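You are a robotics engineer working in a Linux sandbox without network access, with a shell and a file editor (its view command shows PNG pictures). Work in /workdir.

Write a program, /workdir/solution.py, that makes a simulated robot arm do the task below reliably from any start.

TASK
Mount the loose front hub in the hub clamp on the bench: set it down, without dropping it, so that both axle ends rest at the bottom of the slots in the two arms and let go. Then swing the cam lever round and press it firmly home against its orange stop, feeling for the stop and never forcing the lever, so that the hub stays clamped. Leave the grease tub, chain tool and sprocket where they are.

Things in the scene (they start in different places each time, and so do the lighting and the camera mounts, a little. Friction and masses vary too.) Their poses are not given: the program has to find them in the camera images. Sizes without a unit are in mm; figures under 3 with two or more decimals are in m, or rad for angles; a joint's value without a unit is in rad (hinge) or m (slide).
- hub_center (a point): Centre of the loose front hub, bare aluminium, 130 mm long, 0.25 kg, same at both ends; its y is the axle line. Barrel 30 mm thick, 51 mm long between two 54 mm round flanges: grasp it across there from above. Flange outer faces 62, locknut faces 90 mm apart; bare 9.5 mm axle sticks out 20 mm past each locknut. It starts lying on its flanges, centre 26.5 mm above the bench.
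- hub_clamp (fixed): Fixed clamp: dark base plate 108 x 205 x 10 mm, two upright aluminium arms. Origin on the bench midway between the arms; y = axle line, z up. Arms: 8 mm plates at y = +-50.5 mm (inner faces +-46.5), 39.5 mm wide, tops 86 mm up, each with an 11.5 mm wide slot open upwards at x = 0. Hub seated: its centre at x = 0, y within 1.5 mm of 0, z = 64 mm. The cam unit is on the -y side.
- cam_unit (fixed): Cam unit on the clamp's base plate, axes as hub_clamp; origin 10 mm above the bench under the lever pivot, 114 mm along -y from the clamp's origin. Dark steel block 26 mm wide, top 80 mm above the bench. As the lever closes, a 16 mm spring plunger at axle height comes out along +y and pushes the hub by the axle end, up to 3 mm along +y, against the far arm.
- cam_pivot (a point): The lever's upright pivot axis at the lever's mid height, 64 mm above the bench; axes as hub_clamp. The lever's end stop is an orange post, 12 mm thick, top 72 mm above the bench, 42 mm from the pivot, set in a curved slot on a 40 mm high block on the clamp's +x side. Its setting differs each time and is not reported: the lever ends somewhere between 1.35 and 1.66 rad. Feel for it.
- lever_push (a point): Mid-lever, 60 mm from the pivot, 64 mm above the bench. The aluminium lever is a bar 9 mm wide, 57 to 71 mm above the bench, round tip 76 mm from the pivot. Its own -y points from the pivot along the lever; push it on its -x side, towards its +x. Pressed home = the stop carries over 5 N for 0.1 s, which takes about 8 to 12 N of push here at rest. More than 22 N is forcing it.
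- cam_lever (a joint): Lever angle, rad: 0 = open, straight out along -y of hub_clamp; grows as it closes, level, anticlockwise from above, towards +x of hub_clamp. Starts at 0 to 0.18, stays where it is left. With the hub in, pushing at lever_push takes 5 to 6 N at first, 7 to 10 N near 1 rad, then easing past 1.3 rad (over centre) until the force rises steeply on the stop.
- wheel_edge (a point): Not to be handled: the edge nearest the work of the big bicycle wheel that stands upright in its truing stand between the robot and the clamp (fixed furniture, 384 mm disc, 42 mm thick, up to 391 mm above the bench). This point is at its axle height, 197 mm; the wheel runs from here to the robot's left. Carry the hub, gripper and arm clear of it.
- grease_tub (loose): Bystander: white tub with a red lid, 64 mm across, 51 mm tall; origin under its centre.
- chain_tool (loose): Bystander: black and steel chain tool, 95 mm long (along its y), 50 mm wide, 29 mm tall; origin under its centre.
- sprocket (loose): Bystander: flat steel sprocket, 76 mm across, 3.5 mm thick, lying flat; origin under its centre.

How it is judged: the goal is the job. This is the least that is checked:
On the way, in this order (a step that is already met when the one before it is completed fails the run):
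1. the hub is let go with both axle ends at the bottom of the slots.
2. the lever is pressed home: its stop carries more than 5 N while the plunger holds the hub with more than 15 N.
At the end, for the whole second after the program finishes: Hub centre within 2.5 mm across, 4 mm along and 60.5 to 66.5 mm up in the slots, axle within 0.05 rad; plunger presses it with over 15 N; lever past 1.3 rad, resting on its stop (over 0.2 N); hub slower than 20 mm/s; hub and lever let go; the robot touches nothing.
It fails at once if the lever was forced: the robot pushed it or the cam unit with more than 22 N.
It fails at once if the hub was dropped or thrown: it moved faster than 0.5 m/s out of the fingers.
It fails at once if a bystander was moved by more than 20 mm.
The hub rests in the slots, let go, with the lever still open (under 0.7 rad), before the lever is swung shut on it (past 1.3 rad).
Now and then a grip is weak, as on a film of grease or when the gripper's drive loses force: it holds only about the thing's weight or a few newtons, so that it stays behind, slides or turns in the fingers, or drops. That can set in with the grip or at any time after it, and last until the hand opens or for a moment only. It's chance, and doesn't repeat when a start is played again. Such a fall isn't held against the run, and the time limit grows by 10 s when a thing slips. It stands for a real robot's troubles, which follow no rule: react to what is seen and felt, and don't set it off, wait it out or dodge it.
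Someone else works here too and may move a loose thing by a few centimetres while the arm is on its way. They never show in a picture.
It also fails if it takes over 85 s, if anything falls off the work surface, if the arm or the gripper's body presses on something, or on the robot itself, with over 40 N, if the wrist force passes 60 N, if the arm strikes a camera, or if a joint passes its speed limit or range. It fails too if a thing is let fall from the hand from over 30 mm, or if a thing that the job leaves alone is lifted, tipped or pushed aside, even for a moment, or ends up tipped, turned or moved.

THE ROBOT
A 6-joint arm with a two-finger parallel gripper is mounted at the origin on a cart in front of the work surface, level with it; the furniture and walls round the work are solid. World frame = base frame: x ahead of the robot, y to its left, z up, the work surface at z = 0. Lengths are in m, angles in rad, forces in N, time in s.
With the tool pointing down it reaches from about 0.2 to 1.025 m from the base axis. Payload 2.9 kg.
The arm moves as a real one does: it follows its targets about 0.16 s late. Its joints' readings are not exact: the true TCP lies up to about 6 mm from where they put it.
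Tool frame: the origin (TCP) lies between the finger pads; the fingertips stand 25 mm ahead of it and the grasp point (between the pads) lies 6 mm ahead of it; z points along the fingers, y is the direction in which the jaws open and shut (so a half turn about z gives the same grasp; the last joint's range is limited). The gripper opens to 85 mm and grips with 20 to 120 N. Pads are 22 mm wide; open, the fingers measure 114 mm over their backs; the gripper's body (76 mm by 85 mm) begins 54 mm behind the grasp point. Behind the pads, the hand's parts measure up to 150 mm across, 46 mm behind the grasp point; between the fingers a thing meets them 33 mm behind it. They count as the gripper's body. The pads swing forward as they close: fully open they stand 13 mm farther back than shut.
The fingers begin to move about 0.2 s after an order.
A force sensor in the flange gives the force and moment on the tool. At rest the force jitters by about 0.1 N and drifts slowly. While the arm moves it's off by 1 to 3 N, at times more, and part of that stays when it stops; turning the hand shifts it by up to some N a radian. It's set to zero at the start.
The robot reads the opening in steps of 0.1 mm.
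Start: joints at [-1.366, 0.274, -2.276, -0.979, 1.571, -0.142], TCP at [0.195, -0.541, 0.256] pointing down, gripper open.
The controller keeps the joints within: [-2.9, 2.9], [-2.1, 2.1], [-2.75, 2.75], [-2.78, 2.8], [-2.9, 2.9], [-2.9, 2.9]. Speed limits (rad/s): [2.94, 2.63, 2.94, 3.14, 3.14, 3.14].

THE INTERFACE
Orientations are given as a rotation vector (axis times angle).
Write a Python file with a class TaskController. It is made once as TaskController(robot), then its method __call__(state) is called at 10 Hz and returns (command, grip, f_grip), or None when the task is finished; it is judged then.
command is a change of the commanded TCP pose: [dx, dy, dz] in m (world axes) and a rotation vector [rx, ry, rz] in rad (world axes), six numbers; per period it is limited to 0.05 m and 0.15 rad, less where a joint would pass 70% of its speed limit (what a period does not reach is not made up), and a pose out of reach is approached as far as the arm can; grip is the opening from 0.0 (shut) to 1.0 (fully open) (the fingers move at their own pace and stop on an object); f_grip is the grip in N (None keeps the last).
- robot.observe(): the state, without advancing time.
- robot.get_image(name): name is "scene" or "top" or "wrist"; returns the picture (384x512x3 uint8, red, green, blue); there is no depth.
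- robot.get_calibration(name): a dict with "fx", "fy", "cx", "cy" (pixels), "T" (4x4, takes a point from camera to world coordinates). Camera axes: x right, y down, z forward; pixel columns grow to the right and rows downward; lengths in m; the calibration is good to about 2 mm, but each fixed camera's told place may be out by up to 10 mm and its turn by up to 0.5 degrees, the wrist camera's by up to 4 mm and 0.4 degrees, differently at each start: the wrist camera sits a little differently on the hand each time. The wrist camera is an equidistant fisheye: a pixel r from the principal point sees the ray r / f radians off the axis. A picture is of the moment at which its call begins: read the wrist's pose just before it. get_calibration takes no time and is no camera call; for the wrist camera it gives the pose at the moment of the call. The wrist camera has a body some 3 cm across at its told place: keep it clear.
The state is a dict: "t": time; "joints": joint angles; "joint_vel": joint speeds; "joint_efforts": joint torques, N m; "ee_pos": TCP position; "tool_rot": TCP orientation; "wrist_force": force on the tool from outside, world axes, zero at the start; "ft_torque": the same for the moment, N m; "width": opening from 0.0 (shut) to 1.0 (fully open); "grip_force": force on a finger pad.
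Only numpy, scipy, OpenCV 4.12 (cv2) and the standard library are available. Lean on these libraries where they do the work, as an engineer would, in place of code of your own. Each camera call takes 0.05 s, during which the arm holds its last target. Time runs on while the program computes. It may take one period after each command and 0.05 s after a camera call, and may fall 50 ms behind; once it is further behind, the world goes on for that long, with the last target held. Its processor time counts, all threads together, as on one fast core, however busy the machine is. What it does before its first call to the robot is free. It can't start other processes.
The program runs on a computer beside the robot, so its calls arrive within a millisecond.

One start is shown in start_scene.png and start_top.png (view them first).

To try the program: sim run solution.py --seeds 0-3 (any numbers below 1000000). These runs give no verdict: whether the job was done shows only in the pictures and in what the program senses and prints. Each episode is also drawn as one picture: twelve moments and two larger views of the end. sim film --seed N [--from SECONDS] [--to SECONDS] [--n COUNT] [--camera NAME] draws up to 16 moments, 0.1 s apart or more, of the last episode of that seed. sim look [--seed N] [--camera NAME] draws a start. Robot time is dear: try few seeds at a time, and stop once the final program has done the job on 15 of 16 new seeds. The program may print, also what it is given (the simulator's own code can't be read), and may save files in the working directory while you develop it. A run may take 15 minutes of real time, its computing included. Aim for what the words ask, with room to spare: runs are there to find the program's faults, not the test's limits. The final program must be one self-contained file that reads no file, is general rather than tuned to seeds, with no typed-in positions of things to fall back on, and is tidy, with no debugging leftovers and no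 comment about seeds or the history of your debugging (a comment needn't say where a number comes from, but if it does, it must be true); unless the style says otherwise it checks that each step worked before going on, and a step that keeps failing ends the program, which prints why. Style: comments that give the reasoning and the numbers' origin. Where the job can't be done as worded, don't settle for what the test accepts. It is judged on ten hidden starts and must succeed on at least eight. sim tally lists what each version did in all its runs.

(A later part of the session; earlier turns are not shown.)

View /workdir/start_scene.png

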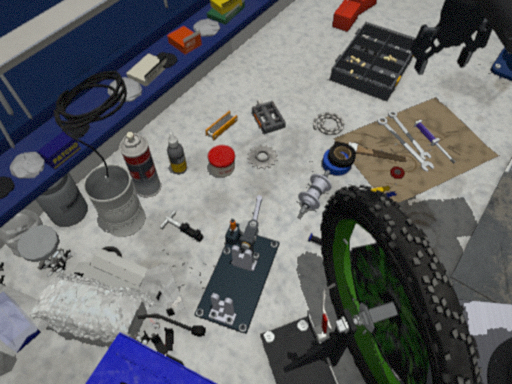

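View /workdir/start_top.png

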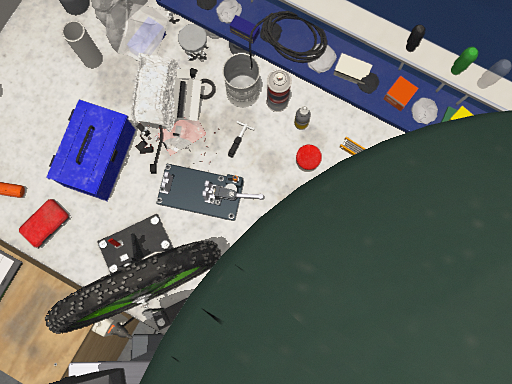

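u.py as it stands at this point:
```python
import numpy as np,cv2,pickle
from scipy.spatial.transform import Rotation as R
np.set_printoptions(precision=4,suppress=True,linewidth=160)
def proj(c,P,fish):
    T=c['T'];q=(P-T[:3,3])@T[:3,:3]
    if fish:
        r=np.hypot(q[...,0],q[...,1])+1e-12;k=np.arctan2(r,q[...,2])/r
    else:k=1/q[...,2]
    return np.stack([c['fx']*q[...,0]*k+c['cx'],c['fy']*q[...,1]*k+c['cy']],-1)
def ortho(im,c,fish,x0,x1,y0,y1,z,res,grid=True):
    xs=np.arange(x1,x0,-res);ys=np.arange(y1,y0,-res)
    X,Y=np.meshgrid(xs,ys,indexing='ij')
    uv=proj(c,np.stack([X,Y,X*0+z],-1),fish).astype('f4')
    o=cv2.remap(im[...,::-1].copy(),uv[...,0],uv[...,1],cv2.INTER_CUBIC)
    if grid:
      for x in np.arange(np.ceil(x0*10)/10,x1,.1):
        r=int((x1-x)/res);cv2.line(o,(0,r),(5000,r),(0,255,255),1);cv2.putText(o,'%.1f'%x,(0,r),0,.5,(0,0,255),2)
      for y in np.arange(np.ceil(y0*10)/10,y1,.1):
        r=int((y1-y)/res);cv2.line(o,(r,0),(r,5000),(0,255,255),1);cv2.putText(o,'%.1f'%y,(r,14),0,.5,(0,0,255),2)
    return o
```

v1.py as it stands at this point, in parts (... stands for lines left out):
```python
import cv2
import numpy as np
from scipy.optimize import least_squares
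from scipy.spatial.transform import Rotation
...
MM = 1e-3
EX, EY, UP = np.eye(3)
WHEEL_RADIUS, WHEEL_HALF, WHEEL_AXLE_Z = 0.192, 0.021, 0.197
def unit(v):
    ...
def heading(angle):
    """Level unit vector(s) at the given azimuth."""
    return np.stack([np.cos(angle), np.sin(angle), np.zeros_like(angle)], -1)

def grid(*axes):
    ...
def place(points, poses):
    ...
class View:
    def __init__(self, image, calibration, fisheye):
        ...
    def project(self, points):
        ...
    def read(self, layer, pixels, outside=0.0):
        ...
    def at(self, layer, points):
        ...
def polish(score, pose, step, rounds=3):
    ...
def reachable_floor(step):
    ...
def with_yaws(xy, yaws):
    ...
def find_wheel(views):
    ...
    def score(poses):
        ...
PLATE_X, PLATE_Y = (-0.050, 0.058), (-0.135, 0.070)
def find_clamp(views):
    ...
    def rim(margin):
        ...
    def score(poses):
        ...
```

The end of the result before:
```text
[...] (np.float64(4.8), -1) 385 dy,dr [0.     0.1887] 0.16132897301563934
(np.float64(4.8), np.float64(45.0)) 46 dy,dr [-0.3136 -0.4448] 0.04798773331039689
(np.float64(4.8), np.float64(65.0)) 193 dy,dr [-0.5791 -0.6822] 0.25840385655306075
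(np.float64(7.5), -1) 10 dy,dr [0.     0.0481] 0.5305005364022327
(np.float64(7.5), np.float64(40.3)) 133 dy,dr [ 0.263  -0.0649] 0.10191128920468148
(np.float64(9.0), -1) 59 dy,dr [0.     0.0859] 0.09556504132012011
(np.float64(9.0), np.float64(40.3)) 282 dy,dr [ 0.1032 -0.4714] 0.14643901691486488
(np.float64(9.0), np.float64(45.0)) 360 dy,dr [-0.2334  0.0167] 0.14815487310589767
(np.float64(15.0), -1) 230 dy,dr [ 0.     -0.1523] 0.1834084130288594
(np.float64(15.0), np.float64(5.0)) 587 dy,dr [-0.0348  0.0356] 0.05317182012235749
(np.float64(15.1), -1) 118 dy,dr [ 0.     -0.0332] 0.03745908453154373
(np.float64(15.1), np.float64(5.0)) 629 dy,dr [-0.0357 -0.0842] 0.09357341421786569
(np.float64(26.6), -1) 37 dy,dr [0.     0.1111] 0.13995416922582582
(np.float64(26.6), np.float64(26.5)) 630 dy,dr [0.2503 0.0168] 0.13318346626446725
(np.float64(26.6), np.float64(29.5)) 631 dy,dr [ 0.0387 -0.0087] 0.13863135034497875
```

```bash
cd /workdir; cat > solution.py <<'E'
"""Mount the loose hub in the hub clamp, then press the cam lever home.

1. The fixed cameras give the wheel's pose and, roughly, the clamp's.
2. The wrist camera finds the hub, which is grasped across its barrel.
3. Above the slots, hub and clamp are measured in one wrist picture, so that the errors of the
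   camera's mount and of the joint readings cancel. The hub is lowered by feel and let go.
4. The shut fingers sweep the lever round and feel for its stop.

The arm has a 0.24 m link at right angles to the tool. With the tool upright over the clamp that
link would lie inside the wheel, so the hand leans away from the robot, which lifts the link over
the tyre. Poses and routes are chosen with a model of the arm against the wheel as seen.

Units are m, rad, N and s, except in the tables of shapes, which are in mm.
"""
import cv2
import numpy as np
from scipy.optimize import least_squares
from scipy.spatial.transform import Rotation

cv2.setNumThreads(1)

MM = 1e-3
PERIOD = 0.1
EX, EY, UP = np.eye(3)

# From the task's description.
WHEEL_RADIUS, WHEEL_HALF, WHEEL_AXLE_Z = 0.192, 0.021, 0.197
BARREL, HUB_LYING_Z, HUB_SEATED_Z, PLATE_TOP = 0.030, 0.0265, 0.064, 0.010
PIVOT = np.array([0, -0.114, 0])
LEVER_TOP, LEVER_HALF, STOP_RANGE = 0.071, 0.0045, (1.35, 1.66)
FULL_OPENING, GRASP_POINT = 0.085, 0.006

# The plate's sides in the clamp's frame: size from the task, position measured in wrist pictures.
PLATE_X, PLATE_Y = (-54, 54), (-131.3, 73.7)

# The arm's lengths, fitted to the robot's own joint and TCP readings.
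SHOULDER_Z, UPPER_ARM, FOREARM = 0.3215, 0.458, 0.3667
WRIST_LINK, WRIST_OFFSET, TOOL_LENGTH = 0.2407, 0.0815, 0.2019

WHEEL_GAP = 0.030        # wanted: twice the fixed cameras' and the joints' errors together
LEAST_WHEEL_GAP = 0.010  # below this the arm does not go
CARRY_Z = 0.135          # the flanges pass 22 mm over the clamp's arms
HOVER_Z = 0.104          # the locknuts hang 9 mm over the clamp's arms
GRASP_OPENING = 0.060    # 15 mm to spare on each side of the barrel; wider only nears the clutter
GRIP_FORCE = 70.0


class Failure(Exception):
    """A step has failed for good; the text says why."""


class HubLost(Exception):
    """The hub is not held as it should be and must be picked up again."""


# ------------------------------------------------------------------------------------ geometry

def unit(v):
    return v / (np.linalg.norm(v, axis=-1, keepdims=True) + 1e-12)


def heading(angle):
    """Level unit vector(s) at the given azimuth."""
    return np.stack([np.cos(angle), np.sin(angle), np.zeros_like(angle)], -1)


def turn(rotvec):
    return Rotation.from_rotvec(rotvec).as_matrix()


def grid(*axes):
    return np.stack(np.meshgrid(*axes, indexing="ij"), -1).reshape(-1, len(axes))


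def steps(reach, step):
    """Values from -reach to +reach, zero among them."""
    count = round(reach / step)
    return np.arange(-count, count + 1) * step


def place(points, poses):
    """Model points (n, 3) put at each of the bench poses (m, 3: x, y, yaw); gives (m, n, 3)."""
    x, y = heading(poses[:, None, 2]), heading(poses[:, None, 2] + np.pi / 2)
    return poses[:, None] * [1, 1, 0] + points[:, :1] * x + points[:, 1:2] * y + points[:, 2:] * UP


class Pose:
    """A rigid pose: an origin and the matrix whose columns are its axes."""

    def __init__(self, origin, axes):
        self.origin, self.axes = np.array(origin, float), np.array(axes, float)

    @classmethod
    def level(cls, origin, yaw):
        return cls(origin, turn(yaw * UP))

    @classmethod
    def along(cls, origin, y_axis):
        """The pose with this y axis and a level x axis."""
        x_axis = unit(np.cross(y_axis, UP))
        return cls(origin, np.column_stack([x_axis, y_axis, np.cross(x_axis, y_axis)]))

    @property
    def yaw(self):
        return np.arctan2(-self.axes[0, 1], self.axes[1, 1])

    def __call__(self, points):
        return self.origin + np.asarray(points) @ self.axes.T

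    def __mul__(self, other):
        return Pose(self(other.origin), self.axes @ other.axes)

    def local(self, points):
        return (points - self.origin) @ self.axes

    def inverse(self):
        return Pose(self.local(np.zeros(3)), self.axes.T)

    def shifted(self, world_step):
        return Pose(self.origin + world_step, self.axes)

    def backed(self, distance):
        """A tool pose drawn back along the fingers."""
        return self.shifted(-distance * self.axes[:, 2])

    def nudged(self, change):
        """Moved by a translation and a rotation vector, both in its own axes."""
        return self * Pose(change[:3], turn(change[3:]))

    def change_to(self, other):
        """Translation and rotation vector, in world axes, that lead to the other pose."""
        rotation = Rotation.from_matrix(other.axes @ self.axes.T).as_rotvec()
        return np.r_[other.origin - self.origin, rotation]

    def toward(self, other, share):
        change = share * self.change_to(other)
        return Pose(self.origin + change[:3], turn(change[3:]) @ self.axes)


def hand_pose(roll, pitch=0.0, depth=GRASP_POINT):
    """The tool's pose in the frame of a thing whose y axis it straddles, camera on the -y side.

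    The wrist leans towards +x by roll and towards -y by pitch; the thing's origin lies
    `depth` ahead of the TCP.
    """
    upright = np.column_stack([-EY, -EX, -UP])
    return Pose(np.zeros(3), turn(roll * EY) @ turn(pitch * EX) @ upright).backed(depth)


# -------------------------------------------------------------------------------------- shapes
# Rays cast at these models tell which edges a camera sees and what lies on either side of each.
# UNSURE marks a part that is only roughly known: it hides others but gives no edges of its own.

NOTHING, METAL, DARK, BLUE, UNSURE = range(5)


def first_hit(enter, leave, looks):
    enter = np.where((enter < leave) & (leave > 0), enter, np.inf)
    depth = enter.min(1)
    return depth, np.where(np.isfinite(depth), looks[enter.argmin(1)], NOTHING)


class Boxes:
    """A body made of boxes; a row is x0, x1, y0, y1, z0, z1, radius of its edges, look."""

    def __init__(self, rows):
        rows = np.array(rows, float)
        ends = np.sort(rows[:, :6].reshape(-1, 3, 2) * MM)
        self.low, self.high = ends[..., 0], ends[..., 1]
        self.rounding, self.looks = rows[:, 6] * MM, rows[:, 7].astype(int)

    def cast(self, eye, rays):
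        a, b = ((side - eye) / (rays[:, None] + 1e-12) for side in (self.low, self.high))
        return first_hit(np.minimum(a, b).max(2), np.maximum(a, b).min(2), self.looks)

    def edges(self, eye):
        """Points on the edges, their tangents and how much the edges are rounded."""
        rows = []
        for box in np.flatnonzero(self.looks != UNSURE):
            for axis, tangent in enumerate(np.eye(3)):
                spans = list(zip(self.low[box], self.high[box]))
                corner = self.rounding[box] + MM
                spans[axis] = np.arange(spans[axis][0] + corner, spans[axis][1] - corner, 2 * MM)
                rows.append(grid(*spans, *tangent[:, None], [self.rounding[box]]))
        rows = np.vstack(rows)
        return rows[:, :3], rows[:, 3:6], rows[:, 6]

    def distance(self, points):
        outside = np.maximum(self.low - points[:, None], points[:, None] - self.high)
        return np.linalg.norm(np.maximum(outside, 0), axis=2).min(1)


class Turned:
    """A body of revolution about y, the same at both ends; a row is y0, y1, radius, look."""

    def __init__(self, rows):
        rows = np.array(rows, float)
        rows = np.vstack([rows, rows[rows[:, 0] > 0][:, [1, 0, 2, 3]] * [-1, -1, 1, 1]])
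        self.y0, self.y1, self.radius = rows[:, :3].T * MM
        self.looks = rows[:, 3].astype(int)

    def cast(self, eye, rays):
        a, b = ((y - eye[1]) / (rays[:, 1:2] + 1e-12) for y in (self.y0, self.y1))
        flat, start = rays[:, ::2], eye[::2]
        square = (flat ** 2).sum(1, keepdims=True)
        nearest = -(flat @ start)[:, None] / square
        half = np.sqrt(np.maximum(nearest ** 2 - (start @ start - self.radius ** 2) / square, 0))
        return first_hit(np.maximum(np.minimum(a, b), nearest - half),
                         np.minimum(np.maximum(a, b), nearest + half), self.looks)

    def edges(self, eye):
        """Points on each cylinder's two rims and two silhouette lines, as for Boxes.edges."""
        points, tangents = [], []
        facing, distance = np.arctan2(eye[2], eye[0]), np.hypot(eye[0], eye[2])
        for part in np.flatnonzero(self.looks != UNSURE):
            y0, y1, radius = self.y0[part], self.y1[part], self.radius[part]
            grazing = np.arccos(min(radius / distance, 1))
            rims = grid(np.arange(0, 2 * np.pi, 1.5 * MM / radius), [y0, y1])
            sides = grid([facing - grazing, facing + grazing], np.arange(y0 + MM, y1 - MM, 1.5 * MM))
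            angle, y = np.vstack([rims, sides]).T
            spoke = np.column_stack([np.cos(angle), 0 * y, np.sin(angle)])
            points.append(radius * spoke + y[:, None] * EY)
            tangents += [np.cross(spoke[:len(rims)], EY), np.tile(EY, (len(sides), 1))]
        points = np.vstack(points)
        return points, np.vstack(tangents), np.zeros(len(points))


# Sizes that the task does not give were measured in wrist pictures.
HUB = Turned([
    (-5, 5, 15.05, DARK),       # band round the middle of the barrel
    (5, 17, 15, METAL),         # barrel
    (17, 23, 16, UNSURE), (23, 26.7, 19, UNSURE),
    (26.7, 29.5, 26.6, METAL),  # flange
    (29.5, 34, 16, UNSURE), (34, 37, 12, UNSURE),
    (37, 40.5, 7.5, METAL),
    (40.5, 44.8, 8.9, DARK),    # locknut
    (44.8, 64.5, 4.85, METAL),  # axle
])

CLAMP = Boxes([
    (*PLATE_X, *PLATE_Y, 0, 10, 5.4, BLUE),
    (-22, 26, -128, -66, 10, 86, 0, UNSURE),  # cam unit
    (24, 54, -128, -92, 10, 42, 0, UNSURE),   # the stop's block
    (32, 50, -122, -96, 40, 78, 0, UNSURE),   # wherever the stop may be set
] + [row for s in (-1, 1) for row in (
    (-19.75, 19.75, 46.5 * s, 54.5 * s, 10, 59.25, 0.8, METAL),  # arm, up to the slot's bottom
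    (-19.75, -5.75, 46.5 * s, 54.5 * s, 59.25, 79, 0.8, METAL),  # prongs
    (5.75, 19.75, 46.5 * s, 54.5 * s, 59.25, 79, 0.8, METAL),
    (-19.75, 19.75, 46.5 * s, 54.5 * s, 79, 86, 0, UNSURE),      # their round tops
    (-24, 24, 47.5 * s, 70 * s, 10, 16, 0, UNSURE),              # foot
)])

# Anywhere that the open lever may lie, in the clamp's frame.
OPEN_LEVER = Boxes([(-7, 21, -190, -114, 57, 71, 0, UNSURE)])


def hand_shape(opening):
    """What the gripper hides from the wrist camera, in the tool frame."""
    half = opening / MM / 2
    rows = [(-22, 22, -45, 45, -75, -55, 0, UNSURE), (-40, 40, -45, 45, -140, -75, 0, UNSURE)]
    for s in (-1, 1):
        rows += [(-14, 14, s * (half - 3), s * (half + 14), -25, 27 - 0.2 * half, 0, UNSURE),
                 (-20, 20, s * (half - 8), s * (half + 38), -75, -22, 0, UNSURE)]
    return Boxes(rows)


# -------------------------------------------------------------------------------------- vision

class View:
    """A picture with its calibration. The log-ratio layers change little in the hard shadows."""

    def __init__(self, image, calibration, fisheye):
        self.fisheye = fisheye
        self.focal = np.array([calibration["fx"], calibration["fy"]])
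        self.centre = np.array([calibration["cx"], calibration["cy"]])
        pose = np.asarray(calibration["T"])
        self.axes, self.eye = pose[:3, :3], pose[:3, 3]
        self.hiders = []  # (body, pose) of whatever stands in front
        rgb = image.astype(np.float32)
        logs = np.log(rgb + 6)  # the offset calms the noise of black pixels
        self.grey, self.shade = rgb.mean(2), logs.mean(2)
        # The bright pixels are mostly the grey bench, so their tint is the light's.
        bright = self.grey > np.percentile(self.grey, 60)
        logs -= np.median((logs - self.shade[..., None])[bright][::7], 0)
        self.blue, self.green = logs[..., 2] - logs[..., 0], logs[..., 1] - logs[..., 0]

    def project(self, points):
        q = (points - self.eye) @ self.axes
        if self.fisheye:
            r = np.hypot(q[..., 0], q[..., 1]) + 1e-12
            scale = np.arctan2(r, q[..., 2]) / r
        else:
            scale = 1 / np.maximum(q[..., 2], MM)
        return q[..., :2] * scale[..., None] * self.focal + self.centre

    @staticmethod
    def read(layer, pixels, outside=0.0):
        """Bilinear samples, passed to cv2.remap in rows because it limits a map's sides."""
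        flat = pixels.reshape(-1, 2).astype(np.float32)
        rows = np.pad(flat, ((0, 1024 - len(flat) % 1024), (0, 0))).reshape(-1, 1024, 2)
        values = cv2.remap(layer, rows, None, cv2.INTER_LINEAR, borderValue=outside)
        return values.ravel()[:len(flat)].reshape(pixels.shape[:-1])

    def at(self, layer, points, outside=0.0):
        return self.read(layer, self.project(points), outside)

    def plate_mask(self, blur):
        """The plate is slate blue (blue layer about 0.3); the bench's other blues are far purer."""
        mask = ((self.blue > 0.13) & (self.blue < 0.6)
                & (self.green > 0.3 * self.blue) & (self.green < self.blue))
        return cv2.GaussianBlur(mask.astype(np.float32), (0, 0), blur)


def best_pose(score, poses, step):
    """The best of the bench poses, sharpened on ever finer grids, and its score."""
    if len(poses) == 0:
        return None, -np.inf
    for shrink in (1, 2, 4):
        poses = poses[score(poses).argmax()] + grid(*[steps(1, 0.5)] * 3) * step / shrink
    scores = score(poses)
    return poses[scores.argmax()], scores.max()


def within_reach(step, height):
    points = grid(np.arange(0, 1.0, step), np.arange(-1.0, 1.0, step), [height])
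    radius = np.hypot(points[:, 0], points[:, 1])
    return points[(radius > 0.2) & (radius < 1.0)]


def with_yaws(points, yaws):
    return np.column_stack([np.repeat(points[:, :2], len(yaws), 0), np.tile(yaws, len(points))])


def find_wheel(views):
    """Match the upper half of the black tyre in the fixed cameras; x is along the wheel."""
    masks = []
    for view in views:
        tyre = (view.grey < 0.4 * np.percentile(view.grey, 80)) & (view.blue < 0.2)
        mask = cv2.morphologyEx(tyre.astype(np.float32), cv2.MORPH_CLOSE, np.ones((5, 5))) * 2 - 1
        mask[view.green > 0.15] = 0  # the green lamp shade may hide the tyre: no vote either way
        masks.append(cv2.GaussianBlur(mask, (0, 0), 1.5))
    angle = np.linspace(-0.3, np.pi + 0.3, 21)
    spokes = np.column_stack([np.cos(angle), 0 * angle, np.sin(angle)])
    ring = spokes * (WHEEL_RADIUS - WHEEL_HALF) + WHEEL_AXLE_Z * UP

    def score(poses):
        core, votes = place(ring, poses), []
        for view, mask in zip(views, masks):
            side = unit(np.cross(np.gradient(core, axis=1), core - view.eye)) * WHEEL_HALF
            for sign in (-1, 1):
                inside, outside = (view.at(mask, core + sign * k * side) for k in (0.6, 1.6))
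                votes.append(inside + np.maximum(inside - outside, 0) / 2)
        return np.mean(votes, (0, 2))

    crowns = within_reach(0.015, ring[:, 2].max())
    crowns = crowns[np.mean([v.at(m, crowns) for v, m in zip(views, masks)], 0) > 0.45]
    pose, quality = best_pose(score, with_yaws(crowns, np.arange(0, np.pi, 0.1)), [0.02, 0.02, 0.1])
    return Pose.level([*pose[:2], WHEEL_AXLE_Z], pose[2]) if quality > 0.7 else None


def find_clamp(views):
    """Match the plate's outline in the fixed cameras; the orange stop tells its ends apart."""
    plates = [view.plate_mask(1) for view in views]
    oranges = [cv2.GaussianBlur(((v.blue < -0.6) & (v.green > 0.8 * v.blue)).astype(np.float32), (0, 0), 2)
               for v in views]

    def rim(margin):
        x, y = (np.add(span, (-margin, margin)) for span in (PLATE_X, PLATE_Y))
        return np.vstack([grid(x, np.linspace(*y, 9), [8]), grid(np.linspace(*x, 7)[1:-1], y, [8])]) * MM

    inner, outer = rim(-7), rim(7)
    posts = PIVOT + 0.042 * heading(np.linspace(0, 0.35, 4)) + 0.06 * UP

    def score(poses):
        return np.mean([view.at(plate, place(inner, poses)).mean(1)
                        - view.at(plate, place(outer, poses)).mean(1)
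                        + np.minimum(view.at(orange, place(posts, poses)).max(1), 0.2)
                        for view, plate, orange in zip(views, plates, oranges)], 0)

    middles = within_reach(0.01, PLATE_TOP)
    middles = middles[np.any([v.at(m, middles) > 0.8 for v, m in zip(views, plates)], 0)]
    pose, quality = best_pose(score, with_yaws(middles, steps(np.pi, 0.1)), [0.01, 0.01, 0.08])
    return Pose.level([*pose[:2], 0], pose[2]) if quality > 0.35 else None


def outline(view, body, pose, others):
    """The body's usable edge points, directions across them, and the sign of each step.

    Sign +1: the layer rises in that direction; 0: unknown, as against the bench. Of the clamp
    only the borders of its blue are used, since grey on grey is easily confused with a shadow.
    """
    eye = pose.local(view.eye)
    points, tangents, rounding = body.edges(eye)
    across = unit(np.cross(tangents, points - eye))
    distance = np.linalg.norm(points - eye, axis=1)
    keep = body.cast(eye, unit(points - eye))[0] > distance - MM
    points, across, distance, rounding = (a[keep] for a in (points, across, distance, rounding))

    (back_depth, back), (front_depth, front) = (
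        body.cast(eye, unit(points + k * MM * across - eye)) for k in (-0.8, 0.8))
    keep = (back != front) & (back != UNSURE) & (front != UNSURE)
    for other, where in view.hiders + others:
        start = where.local(view.eye)
        for k in (-2, 2):
            keep &= other.cast(start, unit(where.local(pose(points + k * MM * across)) - start))[0] > distance
    pixels = view.project(pose(points))
    keep &= ((pixels > 3) & (pixels < np.array(view.grey.shape[::-1]) - 4)).all(1)
    if body is CLAMP:
        sign = (front == BLUE) * 1 - (back == BLUE)
        keep &= sign != 0
    else:
        sign = ((back == DARK) * 1 - (front == DARK)) * (back != NOTHING) * (front != NOTHING)
    # Seen at a slant, a rounded edge's silhouette lies inside that of a sharp one.
    inward = np.where(front_depth < back_depth, 1, -1)
    points = points + across * (inward * rounding * (abs(across).sum(1) - 1))[:, None]
    return points[keep], across[keep], sign[keep]


def match_edges(view, layer, least, points, across, sign, span):
    """The strongest step of the right sign within `span` pixels of each point, along its normal."""
    pixels = view.project(points)
    normal = unit(view.project(points + MM * across) - pixels)
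    offsets = steps(span + 1, 0.25)
    line = pixels[:, None] + offsets[:, None] * normal[:, None]
    tangent = (normal[:, ::-1] * [1, -1])[:, None]
    profile = np.mean([view.read(layer, line + k * tangent) for k in (-1, 0, 1)], 0)
    rise = cv2.GaussianBlur(profile[:, 8:] - profile[:, :-8], (9, 1), 2)
    rise = np.where(sign[:, None] == 0, abs(rise), rise * sign[:, None])
    best = rise.argmax(1)
    found = (rise.max(1) > least) & (best > 0) & (best < rise.shape[1] - 1)
    return pixels + offsets[4:-4][best, None] * normal, normal, found


def fit_edges(view, body, guess, spread, others=(), spans=(7, 4, 2.5, 2)):
    """Refine a pose on the picture's edges; also gives the share of them met within a pixel.

    `spread` is the guess's uncertainty in its own six axes: it holds whatever the edges leave free.
    """
    layer, least = (view.blue, 0.07) if body is CLAMP else (view.grey, 4)
    change = np.zeros(6)
    for span in spans:
        pose = guess.nudged(change)
        points, across, sign = outline(view, body, pose, list(others))
        if np.count_nonzero(sign) < 20:
            return guess, 0.0
        targets, normal, found = match_edges(view, layer, least, pose(points), across @ pose.axes.T, sign, span)
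        weight = found * np.where(sign == 0, 0.5, 1)

        def misses(c):
            return ((view.project(guess.nudged(c)(points)) - targets) * normal).sum(1)

        def residuals(c):
            # A Cauchy loss on the edges alone, so that the guess keeps its full weight.
            miss, scale = misses(c), span / 4
            return np.r_[weight * np.sign(miss) * scale * np.sqrt(np.log1p((miss / scale) ** 2)), c / spread]

        change = least_squares(residuals, change, x_scale=[MM] * 3 + [0.01] * 3, method="lm",
                               xtol=1e-3, ftol=1e-3, max_nfev=60).x
    good = found & (abs(misses(change)) < 1)
    return guess.nudged(change), (good.mean() + good[sign != 0].mean()) / 2


def measure_clamp(view, guess, others):
    """The clamp in a wrist picture, from a guess up to 2 cm out; None if it does not fit."""
    points, across, sign = (a[::3] for a in outline(view, CLAMP, guess, others))
    if len(points) < 10:
        return None
    plate, inward = view.plate_mask(2), 4 * MM * across * sign[:, None]

    def score(poses):
        return (view.at(plate, place(points + inward, poses)) - view.at(plate, place(points - inward, poses))).mean(1)

    poses = np.r_[guess.origin[:2], guess.yaw] + grid(*[steps(0.02, 0.004)] * 2, steps(0.09, 0.03))
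    (x, y, yaw), _ = best_pose(score, poses, [0.004, 0.004, 0.03])
    # The clamp stands level; a tilt can only come of the camera's or the joints' errors.
    spread = np.array([0.005, 0.005, 0.005, 0.004, 0.004, 0.03])
    pose, quality = fit_edges(view, CLAMP, Pose.level([x, y, 0], yaw), spread, others, (10, 7, 4, 2.5, 2))
    return pose if quality > 0.6 else None


def hub_contrast(view, centres, axles):
    """How well each pose puts the dark band and locknuts between lighter surroundings (up to 1)."""
    pairs = []  # (dark, light) points as (y, radius, angle from the side that faces the camera)
    for s in (-1, 1):
        pairs += [((2 * s, 15, a), (9 * s, 15, a)) for a in (-0.7, 0, 0.7)]
        pairs += [((43 * s, 9, a), (y * s, r, a)) for a in (-0.6, 0.6) for y, r in ((37, 9), (52, 4.75))]
        pairs += [((43 * s, 9, 0.8 * k), (45 * s, 15, 1.57 * k)) for k in (-1, 1)]
        pairs += [((0, 15, s), (0, 22, 1.57 * s)), ((0, 15, 0), (28 * s, 27, 0))]
    y, radius, angle = np.reshape(pairs, (-1, 3)).T
    local = np.column_stack([y, radius * np.cos(angle), radius * np.sin(angle)]) * MM
    side = unit(np.cross(axles, view.eye - centres))
    frames = np.stack([axles, np.cross(side, axles), side], 1)
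    shade = view.at(view.shade, centres[:, None] + local @ frames, np.nan)
    return np.nan_to_num(np.clip((shade[:, 1::2] - shade[:, ::2]) / 0.25, -1, 1)).mean(1)


def best_hub(view, centres, axles, spread, others=(), tries=4):
    """Fit the hub from the most promising distinct candidates; None if none of them holds up."""
    if len(centres) == 0:
        return None
    scores = hub_contrast(view, centres, axles)
    best, best_quality = None, 0.62
    for _ in range(tries):
        k = scores.argmax()
        pose, quality = fit_edges(view, HUB, Pose.along(centres[k], axles[k]), np.array(spread), others)
        if quality > best_quality:
            best, best_quality = pose, quality
        if best_quality > 0.8:
            break
        alike = (np.linalg.norm(centres - centres[k], axis=1) < 0.007) & (abs(axles @ axles[k]) > 0.985)
        scores[alike] = -1
    return best


def find_lying_hub(view, middle, reach, clamp, height=HUB_LYING_Z):
    """The hub lying at any heading within `reach` of `middle`."""
    centres = [*middle[:2], height] + grid(*[steps(reach, 0.003)] * 2, [0])
    # Only a dark, colourless strip narrower than 20 mm can be the band.
    size = int(0.02 * view.focal[0] / (view.eye[2] - height)) | 1
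    dent = cv2.morphologyEx(view.shade, cv2.MORPH_BLACKHAT, np.ones((size, size)))
    dent[abs(view.blue) > 0.25] = 0
    centres = centres[view.at(dent, centres + BARREL / 2 * unit(view.eye - centres)) > 0.15]
    yaws = np.arange(0, np.pi, 0.1)
    axles = np.tile(heading(yaws), (len(centres), 1))
    spread = [0.01, 0.01, 0.004, 0.01, 0.001, 0.1]
    return best_hub(view, np.repeat(centres, len(yaws), 0), axles, spread, [(CLAMP, clamp)], tries=8)


def find_hub_near(view, guess, reach, others=()):
    """The hub near a guess; `reach` is how far to look across, along, up, in tilt and in heading."""
    offsets = grid(*map(steps, reach, (0.003, 0.003, 0.005, 0.1, 0.1)))
    axles = unit(EY + offsets[:, 3:4] * UP - offsets[:, 4:] * EX) @ guess.axes.T
    return best_hub(view, guess(offsets[:, :3]), axles, [0.006, 0.006, 0.006, 0.05, 0.001, 0.05], others)


# ------------------------------------------------------------------------------------ planning

def arm_model(tool):
    """Spheres (centres, radii) that cover hand, camera, wrist and forearm, and the last joint's angle.

    The radii were read off the fixed cameras' pictures.
    """
    x, y, z = tool.axes.T
    wrist = tool.origin - TOOL_LENGTH * z
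    azimuth = np.arctan2(wrist[1], wrist[0]) - np.arcsin(WRIST_OFFSET / np.hypot(*wrist[:2]))
    out, left = heading(azimuth), heading(azimuth + np.pi / 2)
    link = unit(np.cross(z, left))
    knee = wrist - WRIST_LINK * link
    far, high = knee @ out, knee[2] - SHOULDER_Z
    span = np.hypot(far, high)
    cosine = (UPPER_ARM ** 2 + span ** 2 - FOREARM ** 2) / (2 * UPPER_ARM * span)
    rise = np.arctan2(high, far) + np.arccos(np.clip(cosine, -1, 1))
    elbow = SHOULDER_Z * UP + UPPER_ARM * (np.cos(rise) * out + np.sin(rise) * UP)
    starts, ends, radii = zip(
        (wrist, knee, 0.043),
        (knee + 0.005 * left, knee - 0.11 * left, 0.053),
        (knee - WRIST_OFFSET * left, elbow, 0.055),
        (wrist - 0.05 * z, tool([0, 0, -0.07]), 0.043),
        (tool([0, -0.055, -0.04]), tool([0, 0.055, -0.04]), 0.025),
        (tool([0.074, 0.009, -0.118]), tool([0, 0, -0.118]), 0.02),
        (tool([-0.06, 0, 0.006]), tool([0.06, 0, 0.006]), 0.02))  # a hub in the fingers
    return np.linspace(starts, ends, 10), np.array(radii), np.arctan2(-link @ y, link @ x)


def wheel_gap(wheel, tools):
    """The least distance between arm and wheel over the tool poses; -1 near the last joint's limit."""
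    least = np.inf
    for tool in tools:
        centres, radii, last_joint = arm_model(tool)
        if abs(last_joint) > 2.75:
            return -1.0
        q = wheel.local(centres)
        radial, sideways = np.hypot(q[..., 0], q[..., 2]) - WHEEL_RADIUS, abs(q[..., 1]) - WHEEL_HALF
        least = min(least, (np.hypot(np.maximum(radial, 0), np.maximum(sideways, 0)) - radii).min())
    return least


def first_clear(wheel, options, poses_of, what, wanted=WHEEL_GAP):
    """The first option whose tool poses keep the wanted gap to the wheel, or else the clearest."""
    best, best_gap = None, LEAST_WHEEL_GAP
    for option in options:
        gap = wheel_gap(wheel, poses_of(option))
        if gap >= wanted:
            return option
        if gap > best_gap:
            best, best_gap = option, gap
    if best is None:
        raise Failure(f"no way to {what} that is clear of the wheel and the clamp")
    return best


def route(wheel, start, goal):
    """A curve of tool poses (a function on 0..1), bent away from the wheel no more than needed."""
    middle = start.toward(goal, 0.5)
    outward = unit(middle.origin * [1, 1, 0])

    def curve(bend):
        out, up, lean = bend
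        via = Pose(middle.origin + out * outward + up * UP, turn(lean * np.cross(UP, outward)) @ middle.axes)
        return lambda u: start.toward(via, u).toward(via.toward(goal, u), u)

    bends = sorted(grid([0, 0.06, 0.12, 0.2], [0, 0.06, 0.12, 0.25], [0, 0.3, 0.6]), key=lambda b: b @ [1, 1.5, 0.15])
    wanted = max(min(WHEEL_GAP, wheel_gap(wheel, [start, goal])) - 3 * MM, LEAST_WHEEL_GAP)
    return first_clear(wheel, map(curve, bends), lambda c: map(c, np.linspace(0, 1, 13)), "travel", wanted)


def grasp_pose(hub, roll, pitch):
    """A leaning hand grasps nearer to its tips, which keeps the lower finger off the bench."""
    lean = np.hypot(roll, pitch) if hub.origin[2] < 0.05 else 0
    return hub * hand_pose(roll, pitch, GRASP_POINT + 2 * MM + min(lean * 0.015, 5 * MM))


def plan_grasp(wheel, clamp, hub):
    """The least lean that clears wheel, bench and clamp, as (end, roll, pitch).

    Roll about the axle costs nothing later. Pitch stays in the grip and brings the pads nearer
    to the flanges, so it is kept to 0.26 rad.
    """
    half = GRASP_OPENING / MM / 2
    corners = MM * np.vstack([grid([-11, 11], [-half - 7, -half, half, half + 7], [18, 0, -15]),
                              grid([-20, 0, 20], [-72, -50, 50, 72], [-40]),
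                              grid([-38, 0, 38], [-42, 0, 42], [-48])])

    def fits(option):
        end, roll, pitch = option
        points = grasp_pose(Pose.along(hub.origin, end * hub.axes[:, 1]), roll, pitch)(corners)
        near = clamp.local(points)
        return min(points[:, 2].min() - hub.origin[2] + max(hub.origin[2], HUB_LYING_Z) - max(0, HUB_LYING_Z - hub.origin[2]) * 0,
                   CLAMP.distance(near).min(), OPEN_LEVER.distance(near).min()) > 3 * MM

    def poses_of(option):
        end, roll, pitch = option
        tool = grasp_pose(Pose.along(hub.origin, end * hub.axes[:, 1]), roll, pitch)
        return [tool, tool.backed(0.04), tool.backed(0.09), tool.shifted(0.05 * UP), tool.shifted(0.1 * UP)]

    def cost(option):
        end, roll, pitch = option
        return abs(roll) + 1.5 * abs(pitch) - 0.5 * end * hub.axes[:, 1] @ clamp.axes[:, 1]

    options = sorted(grid([-1, 1], steps(0.8, 0.1), steps(0.26, 0.065)), key=cost)
    return first_clear(wheel, filter(fits, options), poses_of, "grasp the hub")


def pusher_pose(clamp, angle, lean):
    """The tool pose at which the side of the shut fingers touches the lever at this angle.

    The hand leans out along the lever, so that it pushes with an upright face. It is turned
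    ahead of the lever, which keeps the contact on the fingers' outer edge, where the force is
    least, and the arm away from the wheel. It has stopped turning before the stop can come,
    because turning upsets the force sensor.
    """
    lever = clamp * Pose.level(PIVOT, angle - np.pi / 2)
    contact = lever([0.061, -LEVER_HALF, LEVER_TOP])
    hand = hand_pose(lean)
    axes = clamp.axes @ turn((min(angle + 0.5, STOP_RANGE[1]) - np.pi / 2) * UP) @ hand.axes
    # On the lower pad's leading edge, 17 mm from the tip: the tip reaches the lever's underside.
    return Pose(contact - axes @ [-0.011, -0.007, 0.008], axes)


# ---------------------------------------------------------------------------------- controller

class TaskController:
    """The steps are generators that yield one tool target per control period."""

    def __init__(self, robot):
        self.robot = robot
        self.state = self.target = None
        self.opening = FULL_OPENING
        self.holding = False
        self.wheel = self.clamp = self.hub = None
        self.free_readings = []
        self.zero = None
        self.job = self.run()

    def __call__(self, state):
        self.state = state
        if self.target is None:
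            self.target = self.tool
        try:
            target = next(self.job)
        except StopIteration:
            return None
        except Failure as failure:
            print(f"Giving up at {state['t']:.1f} s: {failure}.")
            return None
        command, self.target = self.target.change_to(target), target
        return command, self.opening / FULL_OPENING, GRIP_FORCE

    def run(self):
        yield from self.find_furniture()
        for _ in range(4):
            try:
                yield from self.search_hub()
                yield from self.pick_up()
                yield from self.mount()
                break
            except HubLost as trouble:
                print(f"{self.state['t']:.1f} s: {trouble}; trying again.")
                yield from self.let_go()
        else:
            raise Failure("the hub could not be mounted in four tries")
        yield from self.close_lever()
        print(f"Done at {self.state['t']:.1f} s: hub mounted, lever pressed home.")

    # Sensing

    @property
    def tool(self):
        return Pose(self.state["ee_pos"], turn(self.state["tool_rot"]))

    @property
    def width(self):
        return self.state["width"] * FULL_OPENING

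    def look(self, camera="wrist"):
        self.state = self.robot.observe()
        calibration = self.robot.get_calibration(camera)
        view = View(self.robot.get_image(camera), calibration, camera == "wrist")
        if view.fisheye:
            view.hiders.append((hand_shape(self.width), self.tool))
        return view

    def tare(self):
        """Zero the force here, at rest.

        The shift that comes of turning the hand is that of a constant offset in the tool's axes;
        it is fitted to the readings taken so far with the empty hand in free air.
        """
        readings = []
        for _ in range(3):
            yield from self.wait(PERIOD)
            readings.append(np.r_[self.state["wrist_force"], self.state["ft_torque"]])
        axes, forces = map(np.array, zip(*self.free_readings))
        offset = np.linalg.lstsq((axes - axes.mean(0)).reshape(-1, 3), (forces - forces.mean(0)).ravel(), rcond=0.01)[0]
        self.zero = np.mean(readings, 0), self.tool.axes, offset

    def force(self):
        reading, axes, offset = self.zero
        return self.state["wrist_force"] - reading[:3] - (self.tool.axes - axes) @ offset

    def moment_about(self, point):
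        sensor = self.tool([0, 0, -0.16])
        return self.state["ft_torque"] - self.zero[0][3:] + np.cross(sensor - point, self.force())

    # Moving

    def send(self, target):
        yield target
        if self.holding and self.width < BARREL - 5 * MM:
            self.hub = Pose.level(self.tool.origin, 0)
            raise HubLost("the hub slipped out of the fingers")

    def wait(self, seconds):
        for _ in range(round(seconds / PERIOD)):
            yield from self.send(self.target)

    def settle(self):
        for _ in range(8):
            yield from self.wait(PERIOD)
            if abs(self.state["joint_vel"]).max() < 0.015:
                break

    def follow(self, curve, speed):
        """Run along a curve with a smooth start and stop, at a mean of `speed` and 0.85 rad/s at most.

        The peak is 1.5 times the mean, which stays below the rate at which commands are clipped.
        """
        poses = [curve(u) for u in np.linspace(0, 1, 9)]
        changes = np.array([a.change_to(b) for a, b in zip(poses, poses[1:])])
        seconds = 8 * max(np.linalg.norm(changes[:, :3], axis=1).max() / speed,
                          np.linalg.norm(changes[:, 3:], axis=1).max() / 0.85)
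        for u in np.linspace(0, 1, int(seconds / PERIOD) + 4)[1:]:
            yield curve(u * u * (3 - 2 * u))

    def move(self, goal, speed=0.12):
        start = self.target
        for pose in self.follow(lambda u: start.toward(goal, u), speed):
            yield from self.send(pose)

    def travel(self, goal, speed=0.25):
        for pose in self.follow(route(self.wheel, self.target, goal), speed):
            yield from self.send(pose)
            if not self.holding:
                self.free_readings.append((self.tool.axes, self.state["wrist_force"]))
        yield from self.settle()

    def set_fingers(self, opening):
        self.opening = opening
        yield from self.wait(0.4)
        for _ in range(20):
            before = self.width
            yield from self.wait(PERIOD)
            if abs(self.width - before) < 0.3 * MM:
                break

    def let_go(self):
        self.holding = False
        yield from self.set_fingers(GRASP_OPENING)
        if self.target.origin[2] < CARRY_Z - 0.01:
            yield from self.move(self.target.backed(0.05))
            yield from self.move(self.target.shifted(max(CARRY_Z - self.target.origin[2], 0) * UP))

    # Finding things

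    def find_furniture(self):
        for _ in range(3):
            views = [self.look("scene"), self.look("top")]
            self.wheel, self.clamp = find_wheel(views), find_clamp(views)
            yield from self.wait(PERIOD)
            if self.wheel and self.clamp:
                return
        raise Failure("the fixed cameras do not show the " + ("clamp" if self.wheel else "wheel"))

    def search_hub(self):
        """Look where the hub last was, then over the free bench round the clamp's open end."""
        spots = [self.clamp([x, y, 0]) for x, y in ((-0.02, -0.3), (0.08, -0.25), (0.05, -0.05), (-0.15, -0.35), (0.1, -0.4))]
        if self.hub:
            spots.insert(0, self.hub.origin * [1, 1, 0])
        for spot in spots:
            def viewpoint(lean):
                return Pose.level(spot + HUB_LYING_Z * UP, self.clamp.yaw) * hand_pose(lean, 0, 0.17)

            leans = np.arange(0, 0.85, 0.1)
            lean = first_clear(self.wheel, leans, lambda a: [viewpoint(a)], "look for the hub")
            yield from self.travel(viewpoint(lean))
            view = self.look()
            self.hub = find_lying_hub(view, spot, 0.16, self.clamp)
            if self.hub:
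                return
        raise Failure("the hub is nowhere to be seen")

    # Picking up

    def pick_up(self):
        """Come down in stages and look again at each, since someone may move the hub meanwhile."""
        self.opening = GRASP_OPENING
        end, roll, pitch = plan_grasp(self.wheel, self.clamp, self.hub)
        distance = 0.09
        for _ in range(6):
            hub = Pose.along(self.hub.origin, end * self.hub.axes[:, 1])
            yield from self.travel(grasp_pose(hub, roll, pitch).backed(distance))
            view = self.look()
            seen = (find_hub_near(view, hub, (0.009, 0.009, 0.005, 0, 0.1), [(CLAMP, self.clamp)])
                    or find_lying_hub(view, hub.origin, 0.07, self.clamp))
            if not seen:
                raise HubLost("the hub is no longer where it was seen")
            self.hub, end = seen, np.sign(seen.axes[:, 1] @ hub.axes[:, 1])
            if np.linalg.norm(seen.origin - hub.origin) > 0.008 or abs(seen.axes[:, 1] @ hub.axes[:, 0]) > 0.1:
                end, roll, pitch = plan_grasp(self.wheel, self.clamp, self.hub)
                yield from self.move(self.target.backed(0.09 - distance))
                distance = 0.09
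            elif distance > 0.05:
                distance = 0.045
            else:
                break
        else:
            raise HubLost("the hub does not lie still")

        hub = Pose.along(self.hub.origin, end * self.hub.axes[:, 1])
        yield from self.tare()
        start, goal = self.target, grasp_pose(hub, roll, pitch)
        for pose in self.follow(lambda u: start.toward(goal, u), 0.045):
            yield from self.send(pose)
            if np.linalg.norm(self.force()) > 8:
                yield from self.move(start)
                raise HubLost("the fingers met something on the way down")
        yield from self.settle()
        yield from self.set_fingers(0)
        if abs(self.width - BARREL) > 4 * MM:
            raise HubLost(f"the fingers shut to {self.width / MM:.0f} mm, not on the barrel")
        self.holding = True
        self.grip = goal.inverse() * hub
        yield from self.move(self.target.shifted(0.02 * UP), 0.06)
        yield from self.settle()
        self.check_grip(self.look())
        yield from self.move(self.target.shifted((CARRY_Z - self.hub.origin[2]) * UP), 0.15)

    def check_grip(self, view):
        """Measure the hub in the hand; gives how far its ends have moved since the last look."""
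        before = self.tool * self.grip
        seen = (find_hub_near(view, before, (0.003, 0.006, 0.005, 0, 0))
                or find_hub_near(view, before, (0.009, 0.015, 0.02, 0.6, 0)))
        if not seen:
            raise HubLost("the hub is not to be seen in the fingers")
        self.hub, self.grip = seen, self.tool.inverse() * seen
        ends = np.outer([-0.045, 0.045], EY)
        return np.linalg.norm(seen(ends) - before(ends), axis=1).max()

    # Mounting

    def holding_pose(self, position, lean):
        """The tool pose that puts the held hub at a position in the clamp's frame, axle along y."""
        axle = self.grip.axes[:, 1] * -np.sign(self.grip.axes[0, 1])  # points away from the camera
        across = unit(np.cross(axle, -UP))
        axes = self.clamp.axes @ turn(lean * EY) @ np.array([across, axle, np.cross(across, axle)])
        return Pose(self.clamp(position) - axes @ self.grip.origin, axes)

    def mount(self):
        lean = first_clear(self.wheel, np.arange(0.3, 0.88, 0.03),
                           lambda a: [self.holding_pose(z * UP, a) for z in (HUB_SEATED_Z, HOVER_Z, CARRY_Z)],
                           "reach the slots")
        yield from self.travel(self.holding_pose(CARRY_Z * UP, lean), 0.2)
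        self.measure_both()
        aim = np.zeros(3)
        for _ in range(5):
            yield from self.line_up(aim + HOVER_Z * UP, lean)
            blocked_end = yield from self.lower()
            if not blocked_end:
                break
            # A locknut stands on its arm: the hub lies too far towards that end.
            aim = aim - blocked_end * 1.3 * MM * EY
        else:
            raise Failure("the axle does not go down into the slots")
        yield from self.let_go()
        yield from self.settle()
        if not self.is_seated(self.look()):
            raise HubLost("the hub does not rest in the slots")

    def measure_both(self):
        view = self.look()
        self.check_grip(view)
        clamp = measure_clamp(view, self.clamp, [(HUB, self.hub)])
        if not clamp:
            raise Failure("the wrist camera does not recognise the clamp")
        self.clamp = clamp

    def line_up(self, position, lean):
        for _ in range(4):
            yield from self.move(self.holding_pose(position, lean), 0.06)
            yield from self.settle()
            self.measure_both()
            if np.linalg.norm((self.clamp.local(self.hub.origin) - position)[:2]) < 2 * MM:
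                break
        yield from self.move(self.holding_pose(position, lean), 0.06)

    def lower(self):
        """Go down by feel. Gives 0 once the axle is at the bottom, else the end (+-1) that is held up."""
        yield from self.tare()
        start = self.target
        while True:
            centre = self.tool(self.grip.origin)
            height = self.clamp.local(centre)[2]
            force = self.force() @ self.clamp.axes
            if force[2] > 6 or height < HUB_SEATED_Z - 5 * MM:
                break
            step = np.array([np.clip(force[0] * 0.05, -0.4, 0.4), 0, -0.8]) * MM
            yield from self.send(self.target.shifted(self.clamp.axes @ step))
        if height < HUB_SEATED_Z + 4 * MM:
            yield from self.send(self.tool)
            return 0
        end = np.sign(self.moment_about(centre) @ self.clamp.axes[:, 0])
        yield from self.move(start, 0.06)
        return end

    def is_seated(self, view):
        self.clamp = measure_clamp(view, self.clamp, [(HUB, self.clamp * Pose.level(HUB_SEATED_Z * UP, 0))]) or self.clamp
        seat = self.clamp * Pose.level(HUB_SEATED_Z * UP, 0)
        self.hub = find_hub_near(view, seat, (0.003, 0.003, 0.005, 0, 0), [(CLAMP, self.clamp)])
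        return self.hub and np.linalg.norm(self.hub.origin - seat.origin) < 4 * MM

    # Closing the lever

    def close_lever(self):
        first, handover, last = -0.2, 1.2, STOP_RANGE[1] + 0.12
        lean = first_clear(self.wheel, np.arange(0.5, 0.82, 0.03),
                           lambda a: [pusher_pose(self.clamp, b, a).shifted(z * UP)
                                      for b in np.linspace(first, last, 9) for z in (0, 0.05)],
                           "push the lever")
        self.opening = 0
        yield from self.travel(pusher_pose(self.clamp, first, lean).shifted(0.05 * UP))
        yield from self.move(pusher_pose(self.clamp, first, lean), 0.07)
        yield from self.settle()
        yield from self.tare()
        for angle in np.arange(first, handover, 0.03):
            yield from self.send(pusher_pose(self.clamp, angle, lean))
            self.angle = angle
            if np.linalg.norm(self.force()) > 16:
                raise Failure("the lever jams")
        while np.linalg.norm(self.force()) < 13 and angle < last:
            angle += 0.004
            self.angle = angle
            yield from self.send(pusher_pose(self.clamp, angle, lean))
        yield from self.wait(0.6)
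        yield from self.move(pusher_pose(self.clamp, angle - 0.15, lean), 0.02)
        yield from self.move(self.target.shifted(0.06 * UP))
        yield from self.settle()
        if not self.is_seated(self.look()):
            raise Failure("the hub is not seated after clamping")
E
cat > devtail.py <<'E'


import pickle as _pk
np.set_printoptions(precision=2,suppress=True,linewidth=170)
_fit=fit_edges
def fit_edges(view,body,guess,*a,**k):
    p,q=_fit(view,body,guess,*a,**k)
    _C.fits.append((len(_C.D)-1,body is CLAMP,p.origin,p.axes,q))
    s=''
    if _C.clamp is not None and body is HUB: s='inclamp %s ax %s'%(_C.clamp.local(p.origin)*1e3,p.axes[:,1]@_C.clamp.axes*1e3)
    print('  %.1f im%d'%(_C.state['t'],len(_C.D)-1),'clamp' if body is CLAMP else 'hub','q%.2f'%q,p.origin*1e3,'yaw %.3f'%p.yaw,'tilt',p.axes[2,:2]*1e3,s)
    return p,q
_Base=TaskController
class TaskController(_Base):
    def __init__(s,r):
        global _C
        _C=s;s.D=[];s.L=[];s.fits=[];s.n=0;s.ph=None
        s.fn='/workdir/d/f_%d.pkl'%(abs(r.get_calibration('top')['T'][0,3])*1e6);print(s.fn)
        class W:
            observe=r.observe;get_calibration=r.get_calibration
            @staticmethod
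            def get_image(n):
                c=r.get_calibration(n);im=r.get_image(n);s.D.append((n,im,c,s.state));return im
        _Base.__init__(s,W)
    def __call__(s,st):
        out=None
        try:
            out=_Base.__call__(s,st)
        finally:
            g=s.job;names=[];loc={}
            while g is not None and getattr(g,'gi_frame',None):
                names.append(g.gi_frame.f_code.co_name);loc.update({k:v for k,v in g.gi_frame.f_locals.items() if k in('lean','roll','pitch','angle')});g=g.gi_yieldfrom
            ph='/'.join(n for n in names[1:] if n not in('send','wait'))
            gap=wheel_gap(s.wheel,[s.tool]) if s.wheel else 1
            s.L.append(dict(st,ph=ph,cmd=s.target.origin,F=s.force() if s.zero else np.zeros(3),gap=gap,cl=s.clamp and (s.clamp.origin,s.clamp.axes),op=s.opening,**loc))
            top=ph.split('/')[0]
            if top!=s.ph: print('%.1f'%st['t'],top,'mingap %.0f'%(1e3*min(l['gap'] for l in s.L)),{k:round(float(v),2) for k,v in s.L[max(len(s.L)-2,0)].items() if k in('lean','roll','pitch','angle')});s.ph=top
            s.n+=1
            if out is None or s.n%15==0:_pk.dump((s.D,s.L,s.fits),open(s.fn,'wb'))
        return out
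E
cat > t4.py <<'E'
from u import *
import solution as S,glob,time
from solution import *
_fit=S.fit_edges;Q=[]
def f(*a,**k):
    p,q=_fit(*a,**k);Q.append(round(float(q),2));return p,q
S.fit_edges=f
for fn in ['d/r_1.pkl','d/r_2.pkl','d/r_3.pkl']+sorted(glob.glob('d/s_*')):
    D,L=pickle.load(open(fn,'rb'));t=time.time()
    V=[View(d[1],d[2],0) for d in D[:2]];W=find_wheel(V);C=find_clamp(V);print(fn,W.origin,C.origin,C.yaw,time.time()-t)
    for i in ((5,8,11,14,17,20,23,26,29,32,35,38) if 'r_1' in fn else (2,3,4)):
        _,im,c,st=D[i];v=View(im,c,1);v.hiders.append((hand_shape(.085),Pose(st['ee_pos'],turn(st['tool_rot']))));Q.clear();t=time.time()
        h=find_lying_hub(v,C([-.02,-.3,0]) if i<20 else C([0,-.1,0]),.16,C);t1=time.time()
        print('  ',i,h and h.origin*1e3,Q,'%.2f'%(t1-t))
        if i>=17:Q.clear();c=measure_clamp(v,C,[]);print('     clamp',c and (c.origin*1e3,c.axes[2]),Q)
        if h and i==4:
            o=plan_grasp(W,C,h);print('     grasp',o,wheel_gap(W,[grasp_pose(Pose.along(h.origin,o[0]*h.axes[:,1]),*o[1:])]),time.time()-t1)
E
python3 t4.py
```

```text
d/r_1.pkl [ 0.325  -0.0425  0.197 ] [ 0.57   -0.1375  0.    ] -0.49 0.22383403778076172
   5 [ 410.2372 -377.5613   26.4005] [0.91] 0.44
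   8 [ 409.9381 -378.0111   26.1031] [0.93] 0.21
   11 [ 410.6472 -379.7391   27.0069] [0.88] 0.29
   14 [ 410.8852 -378.0327   25.8381] [0.89] 0.23
   17 [ 413.5773 -378.5552   26.117 ] [0.33, 0.89] 0.23
     clamp (array([ 568.7029, -134.1337,   -0.9051]), array([-0.    ,  0.0002,  1.    ])) [0.84]
   20 None [0.33, 0.42, 0.25, 0.18, 0.34, 0.46, 0.31, 0.0] 0.42
     clamp (array([ 569.4265, -135.0602,   -2.0742]), array([0.0004, 0.001 , 1.    ])) [0.96]
   23 [641.4187 -69.8294  25.587 ] [0.32, 0.49, 0.68, 0.35, 0.0, 0.21, 0.28, 0.31] 0.38
     clamp (array([ 569.2594, -135.4108,   -1.6255]), array([-0.    ,  0.0007,  1.    ])) [0.95]
   26 None [0.0, 0.25, 0.19, 0.09, 0.33, 0.13, 0.04, 0.27] 0.41
     clamp (array([ 569.5504, -135.537 ,   -0.8638]), array([-0.0035,  0.0025,  1.    ])) [0.94]
   29 None [0.28, 0.23, 0.45, 0.0, 0.2, 0.31, 0.34, 0.3] 0.71
     clamp (array([ 567.9615, -136.4637,   -0.9446]), array([-0.0068,  0.0031,  1.    ])) [0.9]
   32 None [0.0, 0.23, 0.27, 0.36, 0.0, 0.0, 0.0, 0.0] 0.42
     clamp (array([ 567.9165, -137.9838,   -2.0117]), array([-0.0045,  0.0015,  1.    ])) [0.92]
   35 None [0.0, 0.35, 0.0, 0.0, 0.27, 0.16, 0.22, 0.34] 0.37
     clamp (array([ 568.6219, -138.104 ,   -2.125 ]), array([-0.0038,  0.003 ,  1.    ])) [0.89]
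   38 None [0.0, 0.29, 0.28, 0.21, 0.0, 0.41, 0.0, 0.29] 0.51
     clamp (array([ 568.0711, -137.4672,   -1.0928]), array([-0.0038, -0.0003,  1.    ])) [0.98]
d/r_2.pkl [ 0.3225 -0.0425  0.197 ] [ 0.5775 -0.1225  0.    ] -0.47000000000000003 0.17449712753295898
   2 None [0.42, 0.37, 0.52, 0.23, 0.43, 0.35, 0.45, 0.59] 0.48
   3 [ 414.8345 -358.1857   22.7408] [0.93] 0.23
   4 [ 414.15   -358.6708   21.9266] [0.92] 0.35
     grasp [1.   0.   0.13] 0.03667426883866079 0.007193803787231445
d/r_3.pkl [ 0.3275 -0.04    0.197 ] [ 0.5625 -0.1062  0.    ] -0.26 0.2656264305114746
   2 None [0.44, 0.34, 0.41, 0.49, 0.19, 0.47, 0.24, 0.26] 0.60
   3 [ 401.2974 -354.1318   25.8534] [0.9] 0.22
   4 [ 401.5785 -354.9269   25.9939] [0.92] 0.37
     grasp [1.    0.    0.065] 0.03978351265795599 0.003994464874267578
d/s_270925.pkl [ 0.3175 -0.0425  0.197 ] [ 0.5413 -0.125   0.    ] -0.48 0.18286728858947754
   2 [ 391.3258 -353.9751   24.67  ] [0.89] 0.37
   3 [ 393.1434 -354.3223   24.8847] [0.85] 0.39
   4 [ 394.1497 -353.8911   24.6615] [0.94] 0.45
     grasp [1.    0.    0.065] 0.03480045971128981 0.004119157791137695
d/s_271347.pkl [ 0.32   -0.0275  0.197 ] [ 0.5775 -0.1187  0.    ] -0.21000000000000002 0.1830744743347168
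   2 [ 406.9859 -375.883    28.9907] [0.88] 0.17
   3 [ 408.8896 -376.4796   26.8452] [0.89] 0.19
   4 [ 408.4735 -376.0968   26.1402] [0.86] 0.21
     grasp [1. 0. 0.] 0.04592851397238172 0.002682209014892578
d/s_272322.pkl [ 0.3275 -0.035   0.197 ] [ 0.59 -0.13  0.  ] -0.33 0.21575236320495605
   2 [ 397.724  -377.5333   26.8569] [0.87] 0.22
   3 [ 410.4149 -396.9288   26.3987] [0.91] 0.21
   4 [ 409.5621 -396.2569   26.5699] [0.94] 0.26
     grasp [1. 0. 0.] 0.04619453316544589 0.002682924270629883
d/s_274670.pkl [ 0.3225 -0.035   0.197 ] [ 0.5563 -0.0987  0.    ] -0.44 0.1835765838623047
   2 None [0.0, 0.35, 0.38, 0.2, 0.36, 0.26, 0.4, 0.33] 0.56
   3 [ 385.0162 -356.8265   26.3419] [0.87] 0.24
   4 [ 383.8789 -357.3771   26.3908] [0.92] 0.34
     grasp [1. 0. 0.] 0.04195676402413795 0.0025548934936523438
d/s_285103.pkl [ 0.3225 -0.04    0.197 ] [ 0.585  -0.1312  0.    ] -0.4800000000000001 0.16602134704589844
   2 None [0.38, 0.48, 0.21, 0.27, 0.33, 0.34, 0.28, 0.21] 0.64
   3 [ 414.1637 -361.405    24.6318] [0.93] 0.21
   4 [ 414.3445 -362.394    23.4292] [0.89] 0.23
     grasp [1.    0.    0.065] 0.03657553868576162 0.004042148590087891
d/s_295888.pkl [ 0.325 -0.035  0.197] [ 0.5825 -0.1037  0.    ] -0.42 0.17661118507385254
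   2 None [0.56, 0.35, 0.34, 0.4, 0.0, 0.35, 0.32, 0.21] 0.45
   3 [ 382.7322 -380.9366   26.3424] [0.93] 0.25
   4 [ 382.171  -380.0721   26.8114] [0.93] 0.36
     grasp [1. 0. 0.] 0.052012207898993565 0.0028350353240966797
```

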